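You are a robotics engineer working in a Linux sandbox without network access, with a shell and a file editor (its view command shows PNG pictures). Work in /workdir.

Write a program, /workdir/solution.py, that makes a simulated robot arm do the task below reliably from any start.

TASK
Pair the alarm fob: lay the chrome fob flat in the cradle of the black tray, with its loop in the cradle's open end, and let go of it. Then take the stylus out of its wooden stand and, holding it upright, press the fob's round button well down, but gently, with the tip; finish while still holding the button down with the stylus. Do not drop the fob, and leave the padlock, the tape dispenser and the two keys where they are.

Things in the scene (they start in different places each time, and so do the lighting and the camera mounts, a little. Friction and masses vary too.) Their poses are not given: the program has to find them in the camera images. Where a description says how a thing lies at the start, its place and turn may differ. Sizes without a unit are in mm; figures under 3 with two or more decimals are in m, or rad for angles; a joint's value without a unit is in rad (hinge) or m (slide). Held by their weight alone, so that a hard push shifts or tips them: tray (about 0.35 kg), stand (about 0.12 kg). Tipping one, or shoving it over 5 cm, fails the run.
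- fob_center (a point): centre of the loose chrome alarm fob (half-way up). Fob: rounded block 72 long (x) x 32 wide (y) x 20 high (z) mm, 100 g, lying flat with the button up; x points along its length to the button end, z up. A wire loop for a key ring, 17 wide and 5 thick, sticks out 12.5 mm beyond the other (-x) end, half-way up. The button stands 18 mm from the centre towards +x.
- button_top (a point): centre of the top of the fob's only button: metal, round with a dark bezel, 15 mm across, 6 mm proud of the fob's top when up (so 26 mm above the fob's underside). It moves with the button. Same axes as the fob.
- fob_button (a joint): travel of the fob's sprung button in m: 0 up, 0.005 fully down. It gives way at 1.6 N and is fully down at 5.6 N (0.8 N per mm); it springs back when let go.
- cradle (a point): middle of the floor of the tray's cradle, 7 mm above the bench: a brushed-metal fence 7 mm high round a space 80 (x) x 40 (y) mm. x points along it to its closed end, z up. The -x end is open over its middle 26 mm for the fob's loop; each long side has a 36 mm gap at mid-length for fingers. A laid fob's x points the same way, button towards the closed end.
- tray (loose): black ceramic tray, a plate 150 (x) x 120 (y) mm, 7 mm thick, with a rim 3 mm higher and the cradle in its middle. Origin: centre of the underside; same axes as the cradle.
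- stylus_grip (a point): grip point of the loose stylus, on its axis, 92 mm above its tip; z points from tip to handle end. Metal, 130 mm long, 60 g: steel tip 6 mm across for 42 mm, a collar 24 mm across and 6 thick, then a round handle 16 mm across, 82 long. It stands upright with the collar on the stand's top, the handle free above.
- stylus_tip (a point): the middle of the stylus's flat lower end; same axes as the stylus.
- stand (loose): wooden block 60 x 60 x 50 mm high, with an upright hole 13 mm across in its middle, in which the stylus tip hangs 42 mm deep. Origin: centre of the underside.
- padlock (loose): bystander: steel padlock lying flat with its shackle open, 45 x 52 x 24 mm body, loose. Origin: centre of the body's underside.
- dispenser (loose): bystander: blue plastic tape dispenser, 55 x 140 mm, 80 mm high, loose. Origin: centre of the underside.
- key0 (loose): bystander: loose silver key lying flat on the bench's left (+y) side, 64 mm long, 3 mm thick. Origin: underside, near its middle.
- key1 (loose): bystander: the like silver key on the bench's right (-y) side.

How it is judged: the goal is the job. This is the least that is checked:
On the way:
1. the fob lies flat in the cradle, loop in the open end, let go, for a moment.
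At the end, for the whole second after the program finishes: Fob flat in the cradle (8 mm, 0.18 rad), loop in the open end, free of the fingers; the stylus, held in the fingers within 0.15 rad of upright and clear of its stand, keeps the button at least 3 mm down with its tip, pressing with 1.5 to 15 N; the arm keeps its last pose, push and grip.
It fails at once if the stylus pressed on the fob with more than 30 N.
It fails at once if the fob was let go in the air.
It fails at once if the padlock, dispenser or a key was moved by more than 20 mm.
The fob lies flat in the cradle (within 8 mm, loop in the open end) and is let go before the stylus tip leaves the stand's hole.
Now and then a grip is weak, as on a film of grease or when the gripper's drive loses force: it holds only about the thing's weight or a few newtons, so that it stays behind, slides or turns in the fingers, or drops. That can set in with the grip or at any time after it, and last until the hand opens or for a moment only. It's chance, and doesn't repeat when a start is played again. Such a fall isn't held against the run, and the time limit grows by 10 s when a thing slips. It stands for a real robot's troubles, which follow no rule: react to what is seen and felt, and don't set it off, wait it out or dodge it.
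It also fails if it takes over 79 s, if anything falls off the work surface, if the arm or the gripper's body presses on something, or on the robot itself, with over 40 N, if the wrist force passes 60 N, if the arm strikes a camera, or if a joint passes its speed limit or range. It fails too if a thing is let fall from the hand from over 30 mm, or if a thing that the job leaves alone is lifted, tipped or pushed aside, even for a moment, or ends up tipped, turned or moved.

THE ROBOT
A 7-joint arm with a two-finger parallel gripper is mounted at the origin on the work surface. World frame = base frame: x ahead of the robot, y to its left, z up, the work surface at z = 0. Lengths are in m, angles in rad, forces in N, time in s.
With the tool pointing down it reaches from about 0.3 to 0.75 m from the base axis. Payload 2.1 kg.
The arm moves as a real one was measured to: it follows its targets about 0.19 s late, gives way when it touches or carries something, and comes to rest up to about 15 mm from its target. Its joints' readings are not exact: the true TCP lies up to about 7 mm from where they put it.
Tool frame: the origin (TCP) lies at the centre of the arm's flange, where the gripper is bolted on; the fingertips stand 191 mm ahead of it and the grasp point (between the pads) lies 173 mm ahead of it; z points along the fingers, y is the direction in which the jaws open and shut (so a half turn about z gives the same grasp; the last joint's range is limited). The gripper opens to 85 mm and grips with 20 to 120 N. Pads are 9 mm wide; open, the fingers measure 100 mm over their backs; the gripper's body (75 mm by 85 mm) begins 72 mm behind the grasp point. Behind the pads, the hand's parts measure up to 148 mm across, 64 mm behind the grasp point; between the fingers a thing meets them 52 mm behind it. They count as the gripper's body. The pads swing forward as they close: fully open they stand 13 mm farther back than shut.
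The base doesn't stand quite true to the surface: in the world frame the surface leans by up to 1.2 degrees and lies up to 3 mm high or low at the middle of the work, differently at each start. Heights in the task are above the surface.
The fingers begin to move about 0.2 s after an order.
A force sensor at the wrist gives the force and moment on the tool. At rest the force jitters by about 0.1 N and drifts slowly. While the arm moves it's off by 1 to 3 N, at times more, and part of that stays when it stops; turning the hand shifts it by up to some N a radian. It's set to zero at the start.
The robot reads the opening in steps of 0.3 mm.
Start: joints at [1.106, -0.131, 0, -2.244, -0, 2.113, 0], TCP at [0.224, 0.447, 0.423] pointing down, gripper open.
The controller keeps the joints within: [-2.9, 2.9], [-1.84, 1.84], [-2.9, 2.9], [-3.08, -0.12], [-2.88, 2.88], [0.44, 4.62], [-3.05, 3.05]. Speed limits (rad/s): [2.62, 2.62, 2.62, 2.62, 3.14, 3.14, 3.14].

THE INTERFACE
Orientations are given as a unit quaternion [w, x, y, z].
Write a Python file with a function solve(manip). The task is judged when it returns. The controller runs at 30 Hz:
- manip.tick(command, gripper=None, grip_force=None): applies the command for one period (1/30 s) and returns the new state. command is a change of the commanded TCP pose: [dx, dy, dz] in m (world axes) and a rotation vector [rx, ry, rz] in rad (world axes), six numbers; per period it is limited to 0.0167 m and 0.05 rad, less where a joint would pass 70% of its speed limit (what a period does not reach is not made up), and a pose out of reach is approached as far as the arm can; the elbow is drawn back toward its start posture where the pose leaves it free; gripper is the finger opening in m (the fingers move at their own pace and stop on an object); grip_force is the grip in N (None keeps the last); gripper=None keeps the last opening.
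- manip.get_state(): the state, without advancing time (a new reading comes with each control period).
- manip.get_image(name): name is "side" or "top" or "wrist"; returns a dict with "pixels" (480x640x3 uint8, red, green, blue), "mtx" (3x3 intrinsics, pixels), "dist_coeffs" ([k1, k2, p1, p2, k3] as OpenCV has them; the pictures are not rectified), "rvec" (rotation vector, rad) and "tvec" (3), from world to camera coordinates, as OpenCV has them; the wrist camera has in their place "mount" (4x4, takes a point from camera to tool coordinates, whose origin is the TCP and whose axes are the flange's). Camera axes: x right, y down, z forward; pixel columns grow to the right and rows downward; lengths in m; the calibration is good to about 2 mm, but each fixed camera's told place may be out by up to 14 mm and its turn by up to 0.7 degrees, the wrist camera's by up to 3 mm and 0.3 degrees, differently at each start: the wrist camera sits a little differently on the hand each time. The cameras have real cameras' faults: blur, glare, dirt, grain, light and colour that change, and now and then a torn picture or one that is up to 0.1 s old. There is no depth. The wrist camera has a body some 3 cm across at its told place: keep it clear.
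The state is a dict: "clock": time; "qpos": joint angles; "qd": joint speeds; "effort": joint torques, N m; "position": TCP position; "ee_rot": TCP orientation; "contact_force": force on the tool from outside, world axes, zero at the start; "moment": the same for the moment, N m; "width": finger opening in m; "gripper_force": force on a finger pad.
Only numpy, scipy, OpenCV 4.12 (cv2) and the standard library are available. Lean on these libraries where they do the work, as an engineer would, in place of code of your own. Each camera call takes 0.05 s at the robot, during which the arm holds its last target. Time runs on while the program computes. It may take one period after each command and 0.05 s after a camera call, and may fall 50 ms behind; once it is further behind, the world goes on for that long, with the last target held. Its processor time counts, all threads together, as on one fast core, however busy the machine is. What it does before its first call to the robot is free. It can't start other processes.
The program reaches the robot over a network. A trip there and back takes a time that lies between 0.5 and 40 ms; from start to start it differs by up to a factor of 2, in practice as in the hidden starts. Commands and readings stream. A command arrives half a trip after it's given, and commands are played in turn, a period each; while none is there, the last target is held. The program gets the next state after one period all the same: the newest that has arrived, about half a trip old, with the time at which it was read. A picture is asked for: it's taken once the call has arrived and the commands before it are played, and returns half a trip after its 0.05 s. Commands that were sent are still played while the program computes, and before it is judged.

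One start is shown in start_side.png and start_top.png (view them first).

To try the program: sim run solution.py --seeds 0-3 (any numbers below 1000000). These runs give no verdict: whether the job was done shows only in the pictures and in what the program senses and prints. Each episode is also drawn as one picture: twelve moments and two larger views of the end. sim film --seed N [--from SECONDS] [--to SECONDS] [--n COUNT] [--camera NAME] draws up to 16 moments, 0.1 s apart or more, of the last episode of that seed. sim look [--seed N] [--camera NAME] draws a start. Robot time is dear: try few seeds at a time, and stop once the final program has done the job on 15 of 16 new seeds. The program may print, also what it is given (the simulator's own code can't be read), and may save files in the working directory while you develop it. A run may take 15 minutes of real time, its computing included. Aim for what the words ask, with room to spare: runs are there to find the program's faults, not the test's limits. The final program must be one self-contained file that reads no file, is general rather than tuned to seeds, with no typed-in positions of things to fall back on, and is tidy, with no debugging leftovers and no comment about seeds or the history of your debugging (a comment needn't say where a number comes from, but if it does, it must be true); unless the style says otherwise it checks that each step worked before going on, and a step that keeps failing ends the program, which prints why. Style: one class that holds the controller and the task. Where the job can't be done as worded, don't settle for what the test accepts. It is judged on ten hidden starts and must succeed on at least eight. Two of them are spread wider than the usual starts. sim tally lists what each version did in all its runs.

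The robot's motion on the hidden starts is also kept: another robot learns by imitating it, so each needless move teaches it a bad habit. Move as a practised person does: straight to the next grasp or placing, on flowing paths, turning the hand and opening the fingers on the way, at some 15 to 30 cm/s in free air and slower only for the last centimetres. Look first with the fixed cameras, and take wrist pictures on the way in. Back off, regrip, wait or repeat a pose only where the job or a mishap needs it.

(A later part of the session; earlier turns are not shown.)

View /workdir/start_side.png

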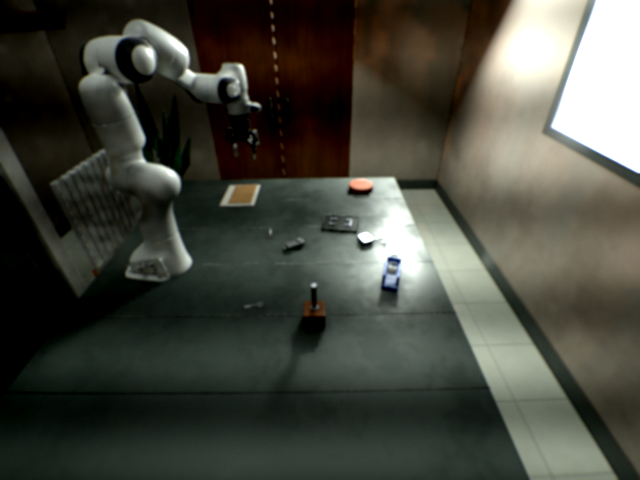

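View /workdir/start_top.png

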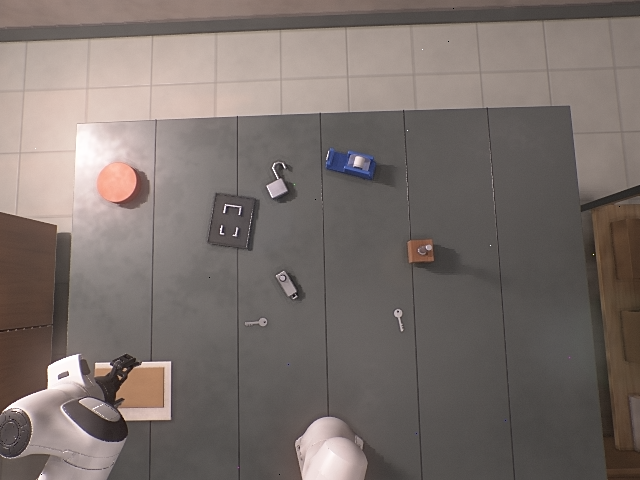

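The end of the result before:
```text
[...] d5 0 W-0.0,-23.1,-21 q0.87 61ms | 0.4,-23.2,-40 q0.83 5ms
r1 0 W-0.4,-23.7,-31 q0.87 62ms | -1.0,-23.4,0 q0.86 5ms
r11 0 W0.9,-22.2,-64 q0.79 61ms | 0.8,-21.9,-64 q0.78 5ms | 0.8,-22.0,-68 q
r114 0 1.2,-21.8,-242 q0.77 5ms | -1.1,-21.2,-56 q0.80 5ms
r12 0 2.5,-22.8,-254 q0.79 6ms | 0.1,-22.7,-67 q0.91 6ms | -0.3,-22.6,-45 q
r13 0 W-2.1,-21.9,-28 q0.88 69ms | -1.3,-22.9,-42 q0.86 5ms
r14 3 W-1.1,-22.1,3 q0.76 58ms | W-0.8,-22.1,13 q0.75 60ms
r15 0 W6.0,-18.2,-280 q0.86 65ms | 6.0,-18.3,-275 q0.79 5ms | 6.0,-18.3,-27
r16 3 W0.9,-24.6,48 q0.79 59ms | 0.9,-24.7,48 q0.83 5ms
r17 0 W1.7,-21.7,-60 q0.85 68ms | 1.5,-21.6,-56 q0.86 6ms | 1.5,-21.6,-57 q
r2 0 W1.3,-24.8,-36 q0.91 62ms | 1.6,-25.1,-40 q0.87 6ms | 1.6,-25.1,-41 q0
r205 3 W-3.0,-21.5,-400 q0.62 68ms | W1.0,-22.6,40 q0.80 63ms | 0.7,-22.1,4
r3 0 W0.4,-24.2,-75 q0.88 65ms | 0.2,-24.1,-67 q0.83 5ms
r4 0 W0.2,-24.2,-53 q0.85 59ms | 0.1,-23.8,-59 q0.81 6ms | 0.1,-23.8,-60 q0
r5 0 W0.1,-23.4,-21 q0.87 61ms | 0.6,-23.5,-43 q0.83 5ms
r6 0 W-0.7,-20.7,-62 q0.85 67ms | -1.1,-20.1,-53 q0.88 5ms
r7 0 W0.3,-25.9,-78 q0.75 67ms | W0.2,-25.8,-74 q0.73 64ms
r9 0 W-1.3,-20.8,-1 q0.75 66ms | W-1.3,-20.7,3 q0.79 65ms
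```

```bash
cd /workdir && cat p_vision.py p_task.py | grep -v '#DBG' > solution.py; awk 'length>110' solution.py; grep -n 'DEBUG\|note(' solution.py; md5sum solution.py; sim run solution.py --seeds 208-215 | grep -v drawn
```

```text
03b0ea9b50c3d1d68f8087449e9b6dcd  solution.py
seed 208: ran (26.52 s, 0.26 s of it while the program computed)
  peaks (forces smoothed over 0.04 s; joint_speed as a share of its limit): {'wrist_N': 8.98, 'joint_speed': 0.31}
  printed:
    5.7 s, seat_fob: it slipped out of the fingers
    Done: the button is held down with 8.8 N, the tip 1.3 mm off its centre, leaning 0.01 rad.
seed 209: ran (23.74 s, 0.26 s of it while the program computed)
  peaks (forces smoothed over 0.04 s; joint_speed as a share of its limit): {'wrist_N': 10.1, 'joint_speed': 0.4}
  printed:
    Done: the button is held down with 8.2 N, the tip 1.2 mm off its centre, leaning 0.00 rad.
seed 210: ran (24.19 s, 0.26 s of it while the program computed)
  peaks (forces smoothed over 0.04 s; joint_speed as a share of its limit): {'wrist_N': 10.17, 'joint_speed': 0.34}
  printed:
    Done: the button is held down with 8.3 N, the tip 1.7 mm off its centre, leaning 0.01 rad.
seed 211: ran (24.06 s, 0.26 s of it while the program computed)
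  peaks (forces smoothed over 0.04 s; joint_speed as a share of its limit): {'wrist_N': 8.7, 'joint_speed': 0.49}
  printed:
    Done: the button is held down with 9.0 N, the tip 2.4 mm off its centre, leaning 0.02 rad.
seed 212: ran (20.92 s, 0.24 s of it while the program computed)
  peaks (forces smoothed over 0.04 s; joint_speed as a share of its limit): {'wrist_N': 9.71, 'joint_speed': 0.42}
  printed:
    Done: the button is held down with 9.1 N, the tip 1.2 mm off its centre, leaning 0.03 rad.
seed 213: ran (23.07 s, 0.25 s of it while the program computed)
  peaks (forces smoothed over 0.04 s; joint_speed as a share of its limit): {'wrist_N': 10.41, 'joint_speed': 0.19}
  printed:
    Done: the button is held down with 8.2 N, the tip 1.5 mm off its centre, leaning 0.03 rad.
seed 214: ran (20.55 s, 1.09 s of it while the program computed)
  peaks (forces smoothed over 0.04 s; joint_speed as a share of its limit): {'wrist_N': 8.64, 'joint_speed': 0.43}
  printed:
    Done: the button is held down with 7.7 N, the tip 1.0 mm off its centre, leaning 0.02 rad.
seed 215: ran (23.1 s, 0.24 s of it while the program computed)
  peaks (forces smoothed over 0.04 s; joint_speed as a share of its limit): {'wrist_N': 15.91, 'joint_speed': 0.5}
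  printed:
    Done: the button is held down with 8.7 N, the tip 2.1 mm off its centre, leaning 0.02 rad.
8 run
```

```bash
cd /workdir && sim run solution.py --seeds 216-223 | grep -v drawn; cat > m.py <<'E'
import cv2,glob,numpy as np,os,sys
def last(s): return max(glob.glob(f'pics/film_*_{s}.png'),key=os.path.getmtime)
W=[];T=[]
for s in range(208,224):
    im=cv2.imread(last(s)); w=im[675+40:675+330,150:400].copy(); t=im[675+50:675+350,690:1130].copy()
    for a in (w,t): cv2.putText(a,str(s),(4,18),0,.6,(0,255,255),2)
    W.append(cv2.resize(w,None,fx=1.4,fy=1.4));T.append(t)
for n,A in (('mw',W),('mt',T)): cv2.imwrite(f'pics/{n}.png',np.vstack([np.hstack(A[i:i+4]) for i in range(0,16,4)]))
E
python3 m.py; sim film --seed 208 --from 4 --to 10 --n 16 --camera wrist
```

View /workdir/pics/mw.png

View /workdir/pics/mt.png

```text
seed 216: ran (23.82 s, 0.25 s of it while the program computed)
  peaks (forces smoothed over 0.04 s; joint_speed as a share of its limit): {'wrist_N': 9.89, 'joint_speed': 0.47}
  printed:
    Done: the button is held down with 8.7 N, the tip 1.5 mm off its centre, leaning 0.01 rad.
seed 217: ran (24.33 s, 0.53 s of it while the program computed)
  peaks (forces smoothed over 0.04 s; joint_speed as a share of its limit): {'wrist_N': 8.9, 'joint_speed': 0.31}
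  printed:
    Done: the button is held down with 7.8 N, the tip 1.9 mm off its centre, leaning 0.01 rad.
seed 218: ran (21.8 s, 0.45 s of it while the program computed)
  peaks (forces smoothed over 0.04 s; joint_speed as a share of its limit): {'wrist_N': 9.46, 'joint_speed': 0.31}
  printed:
    Done: the button is held down with 8.7 N, the tip 1.7 mm off its centre, leaning 0.01 rad.
seed 219: ran (21.02 s, 0.39 s of it while the program computed)
  peaks (forces smoothed over 0.04 s; joint_speed as a share of its limit): {'wrist_N': 7.59, 'joint_speed': 0.35}
  printed:
    Done: the button is held down with 8.1 N, the tip 3.2 mm off its centre, leaning 0.02 rad.
seed 220: ran (21.09 s, 0.2 s of it while the program computed)
  peaks (forces smoothed over 0.04 s; joint_speed as a share of its limit): {'wrist_N': 8.56, 'joint_speed': 0.38}
  printed:
    Done: the button is held down with 8.1 N, the tip 1.9 mm off its centre, leaning 0.03 rad.
seed 221: ran (24.82 s, 0.48 s of it while the program computed)
  peaks (forces smoothed over 0.04 s; joint_speed as a share of its limit): {'wrist_N': 9.29, 'joint_speed': 0.49}
  printed:
    Done: the button is held down with 8.9 N, the tip 0.4 mm off its centre, leaning 0.02 rad.
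seed 222: ran (20.9 s, 0.25 s of it while the program computed)
  peaks (forces smoothed over 0.04 s; joint_speed as a share of its limit): {'wrist_N': 8.04, 'joint_speed': 0.28}
  printed:
    Done: the button is held down with 7.7 N, the tip 1.5 mm off its centre, leaning 0.01 rad.
seed 223: ran (21.66 s, 0.25 s of it while the program computed)
  peaks (forces smoothed over 0.04 s; joint_speed as a share of its limit): {'wrist_N': 10.45, 'joint_speed': 0.39}
  printed:
    Done: the button is held down with 8.8 N, the tip 1.5 mm off its centre, leaning 0.03 rad.
8 run
picture: /workdir/pics/part_1_208.png
```

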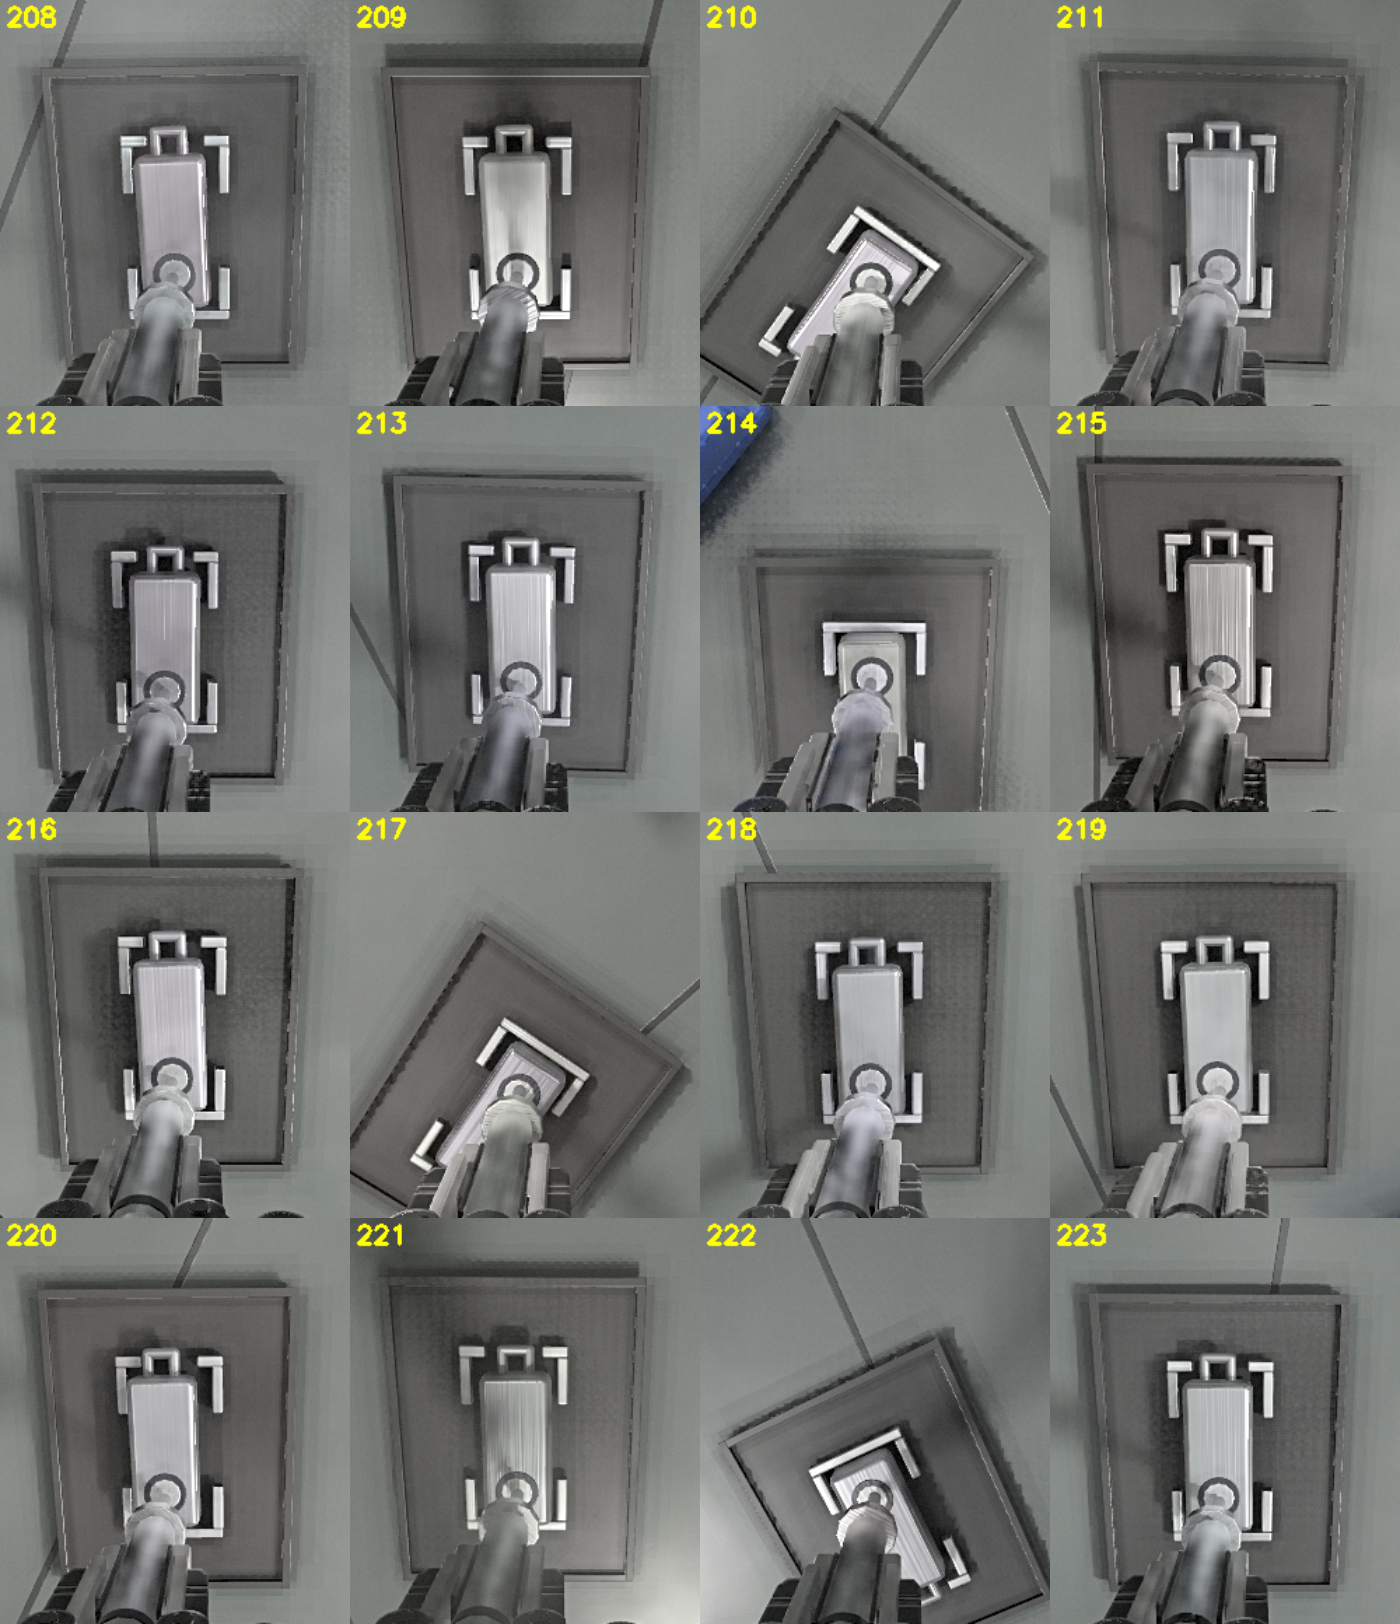

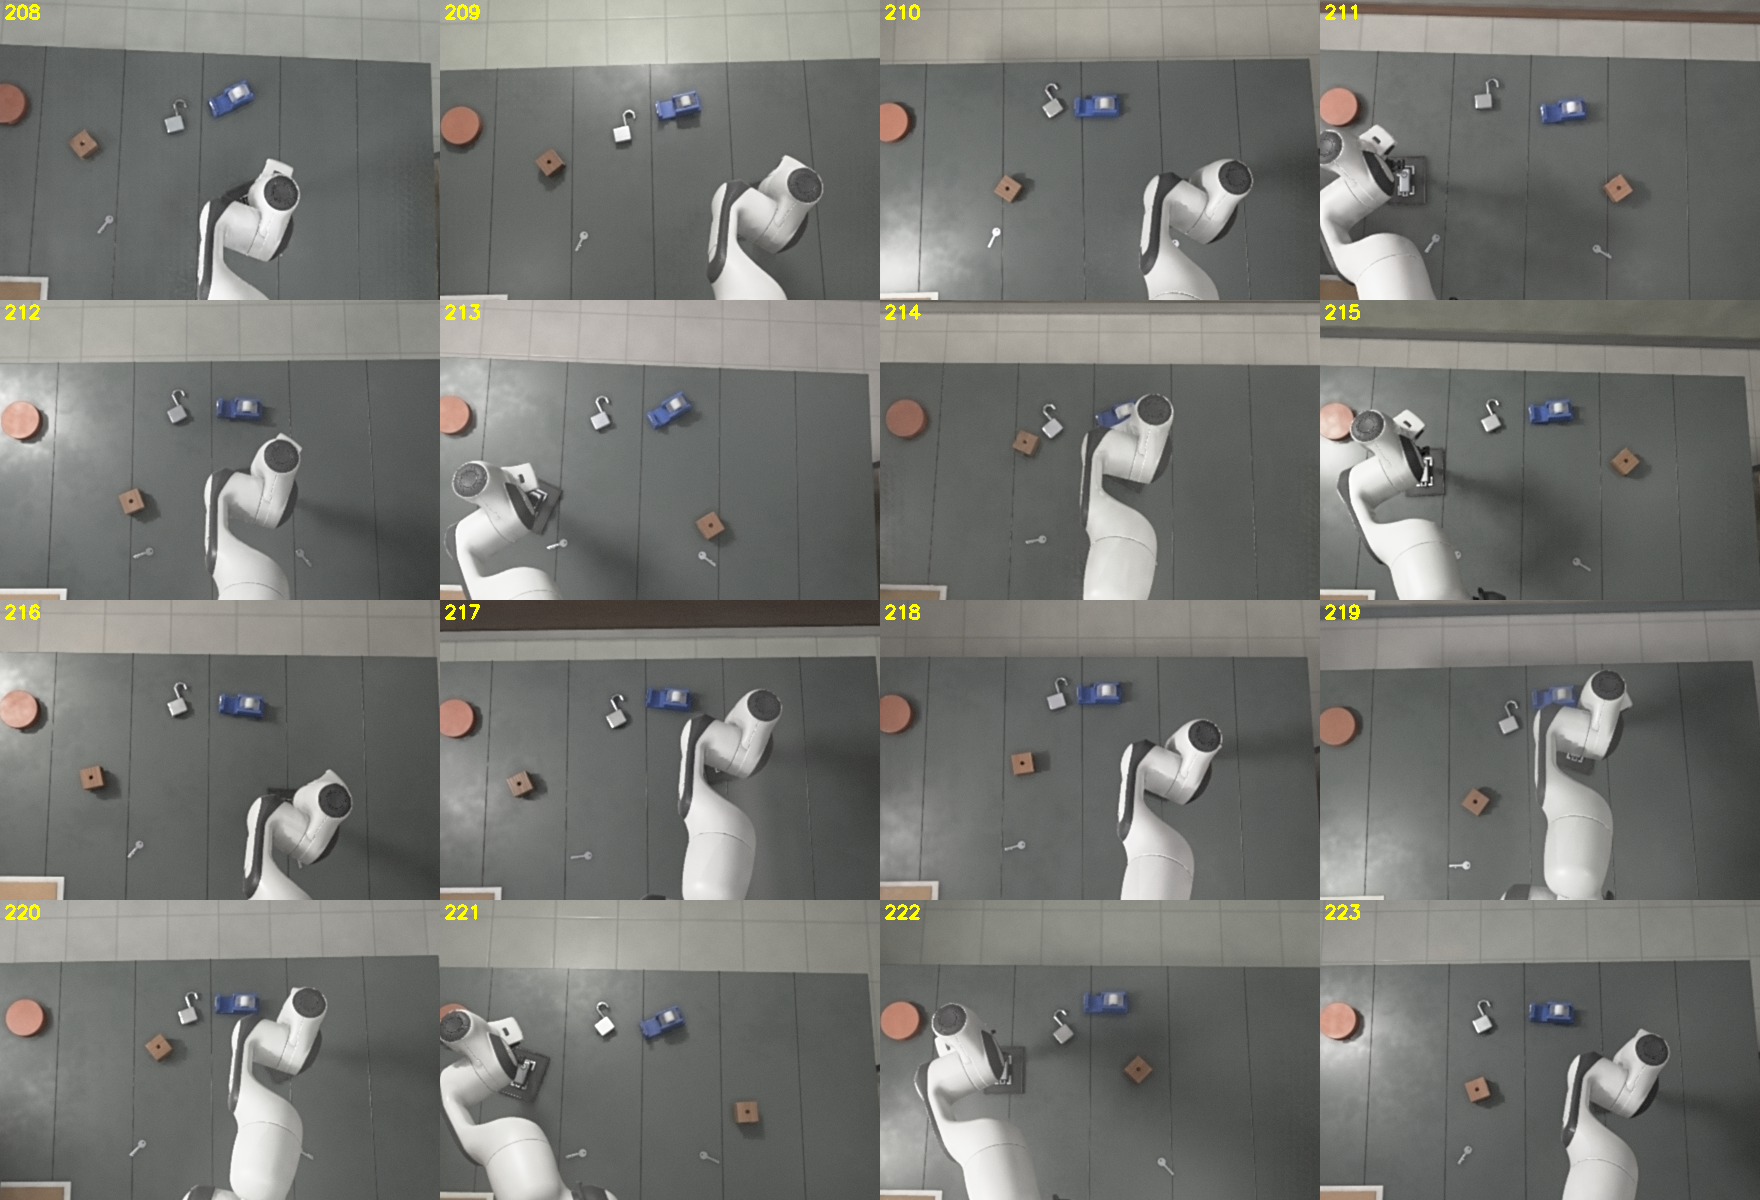

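View /workdir/pics/part_1_208.png

```bash
cd /workdir && sim film --seed 215 --from 4 --to 23 --n 16 --camera wrist; cp $(ls -t pics/part_*_215.png | head -1) pics/p215.png; sim tally | tail -8; md5sum solution.py; grep -n 'open(\|seed\|import' solution.py; wc -l solution.py
```

View /workdir/pics/p215.png

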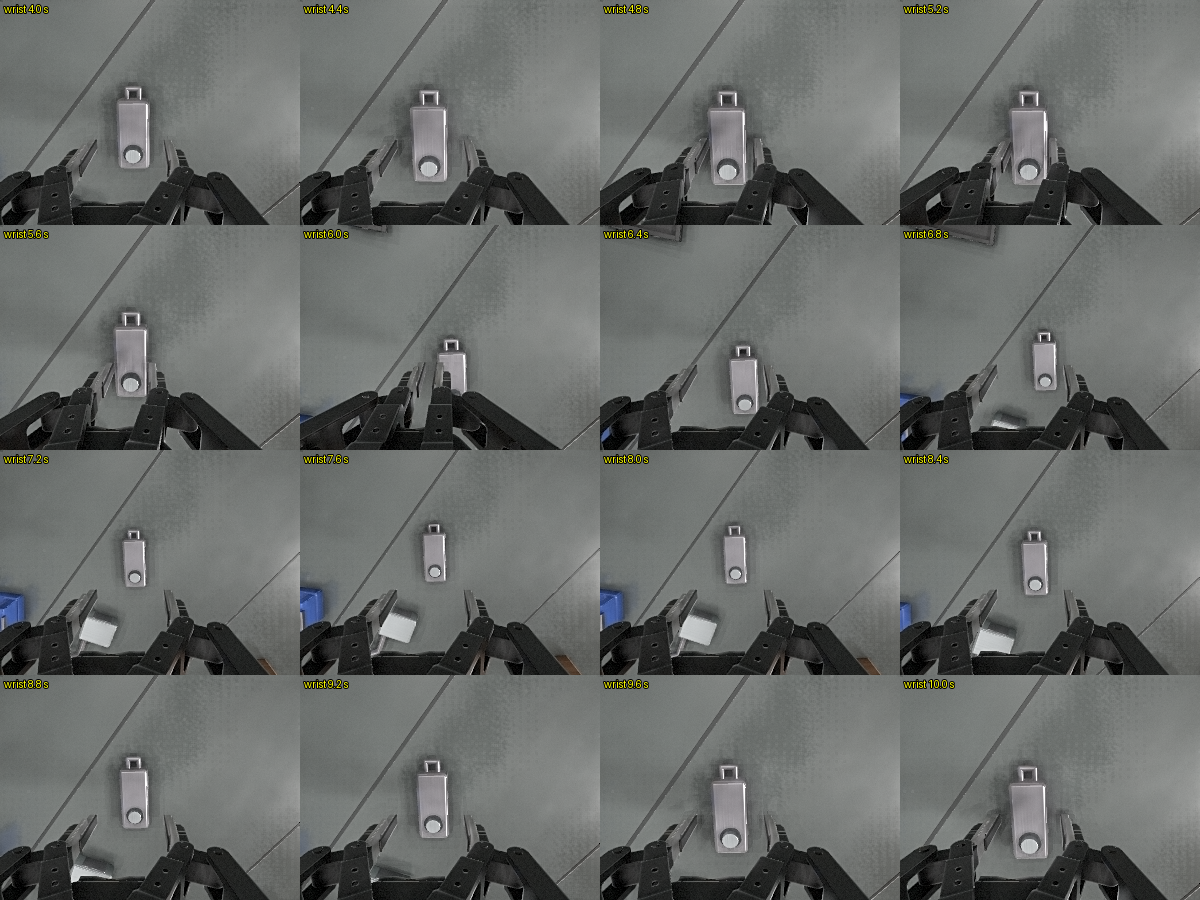

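```text
picture: /workdir/pics/part_2_215.png
version 22, dev.py: 1 runs, on seeds 114; peak wrist force 10 N, highest fall 0 mm, largest shift of a thing to be left alone 0 mm
version 23, solution.py: 1 runs, on seeds 114; peak wrist force 10 N, highest fall 0 mm, largest shift of a thing to be left alone 0 mm
version 24, dev.py: 1 runs, on seeds 12; peak wrist force 7 N, highest fall 61 mm, largest shift of a thing to be left alone 0 mm
version 25, dev.py: 2 runs, on seeds 2,12; peak wrist force 8 N, highest fall 111 mm, largest shift of a thing to be left alone 0 mm
version 26, dev.py: 2 runs, on seeds 5,12; peak wrist force 7 N, highest fall 127 mm, largest shift of a thing to be left alone 0 mm
version 27, solution.py: 8 runs, on seeds 200-207; peak wrist force 10 N, highest fall 0 mm, largest shift of a thing to be left alone 0 mm
version 28, dev.py: 1 runs, on seeds 205; peak wrist force 9 N, highest fall 0 mm, largest shift of a thing to be left alone 0 mm
version 29, solution.py as it stands: 16 runs, on seeds 208-223; peak wrist force 16 N, highest fall 0 mm, largest shift of a thing to be left alone 0 mm
03b0ea9b50c3d1d68f8087449e9b6dcd  solution.py
10:from collections import deque
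11:from types import SimpleNamespace
13:import cv2
14:import numpy as np
15:from scipy.spatial.transform import Rotation
1161 solution.py
```

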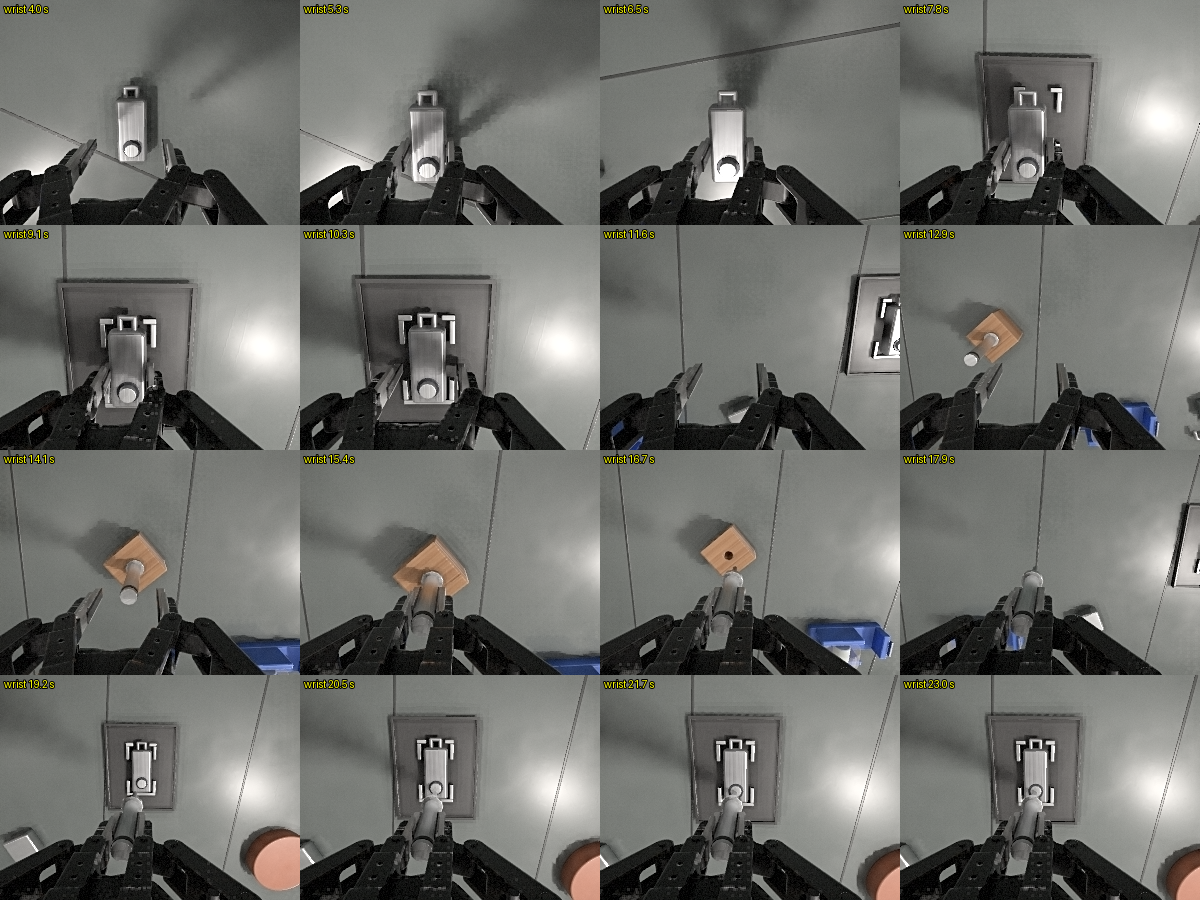

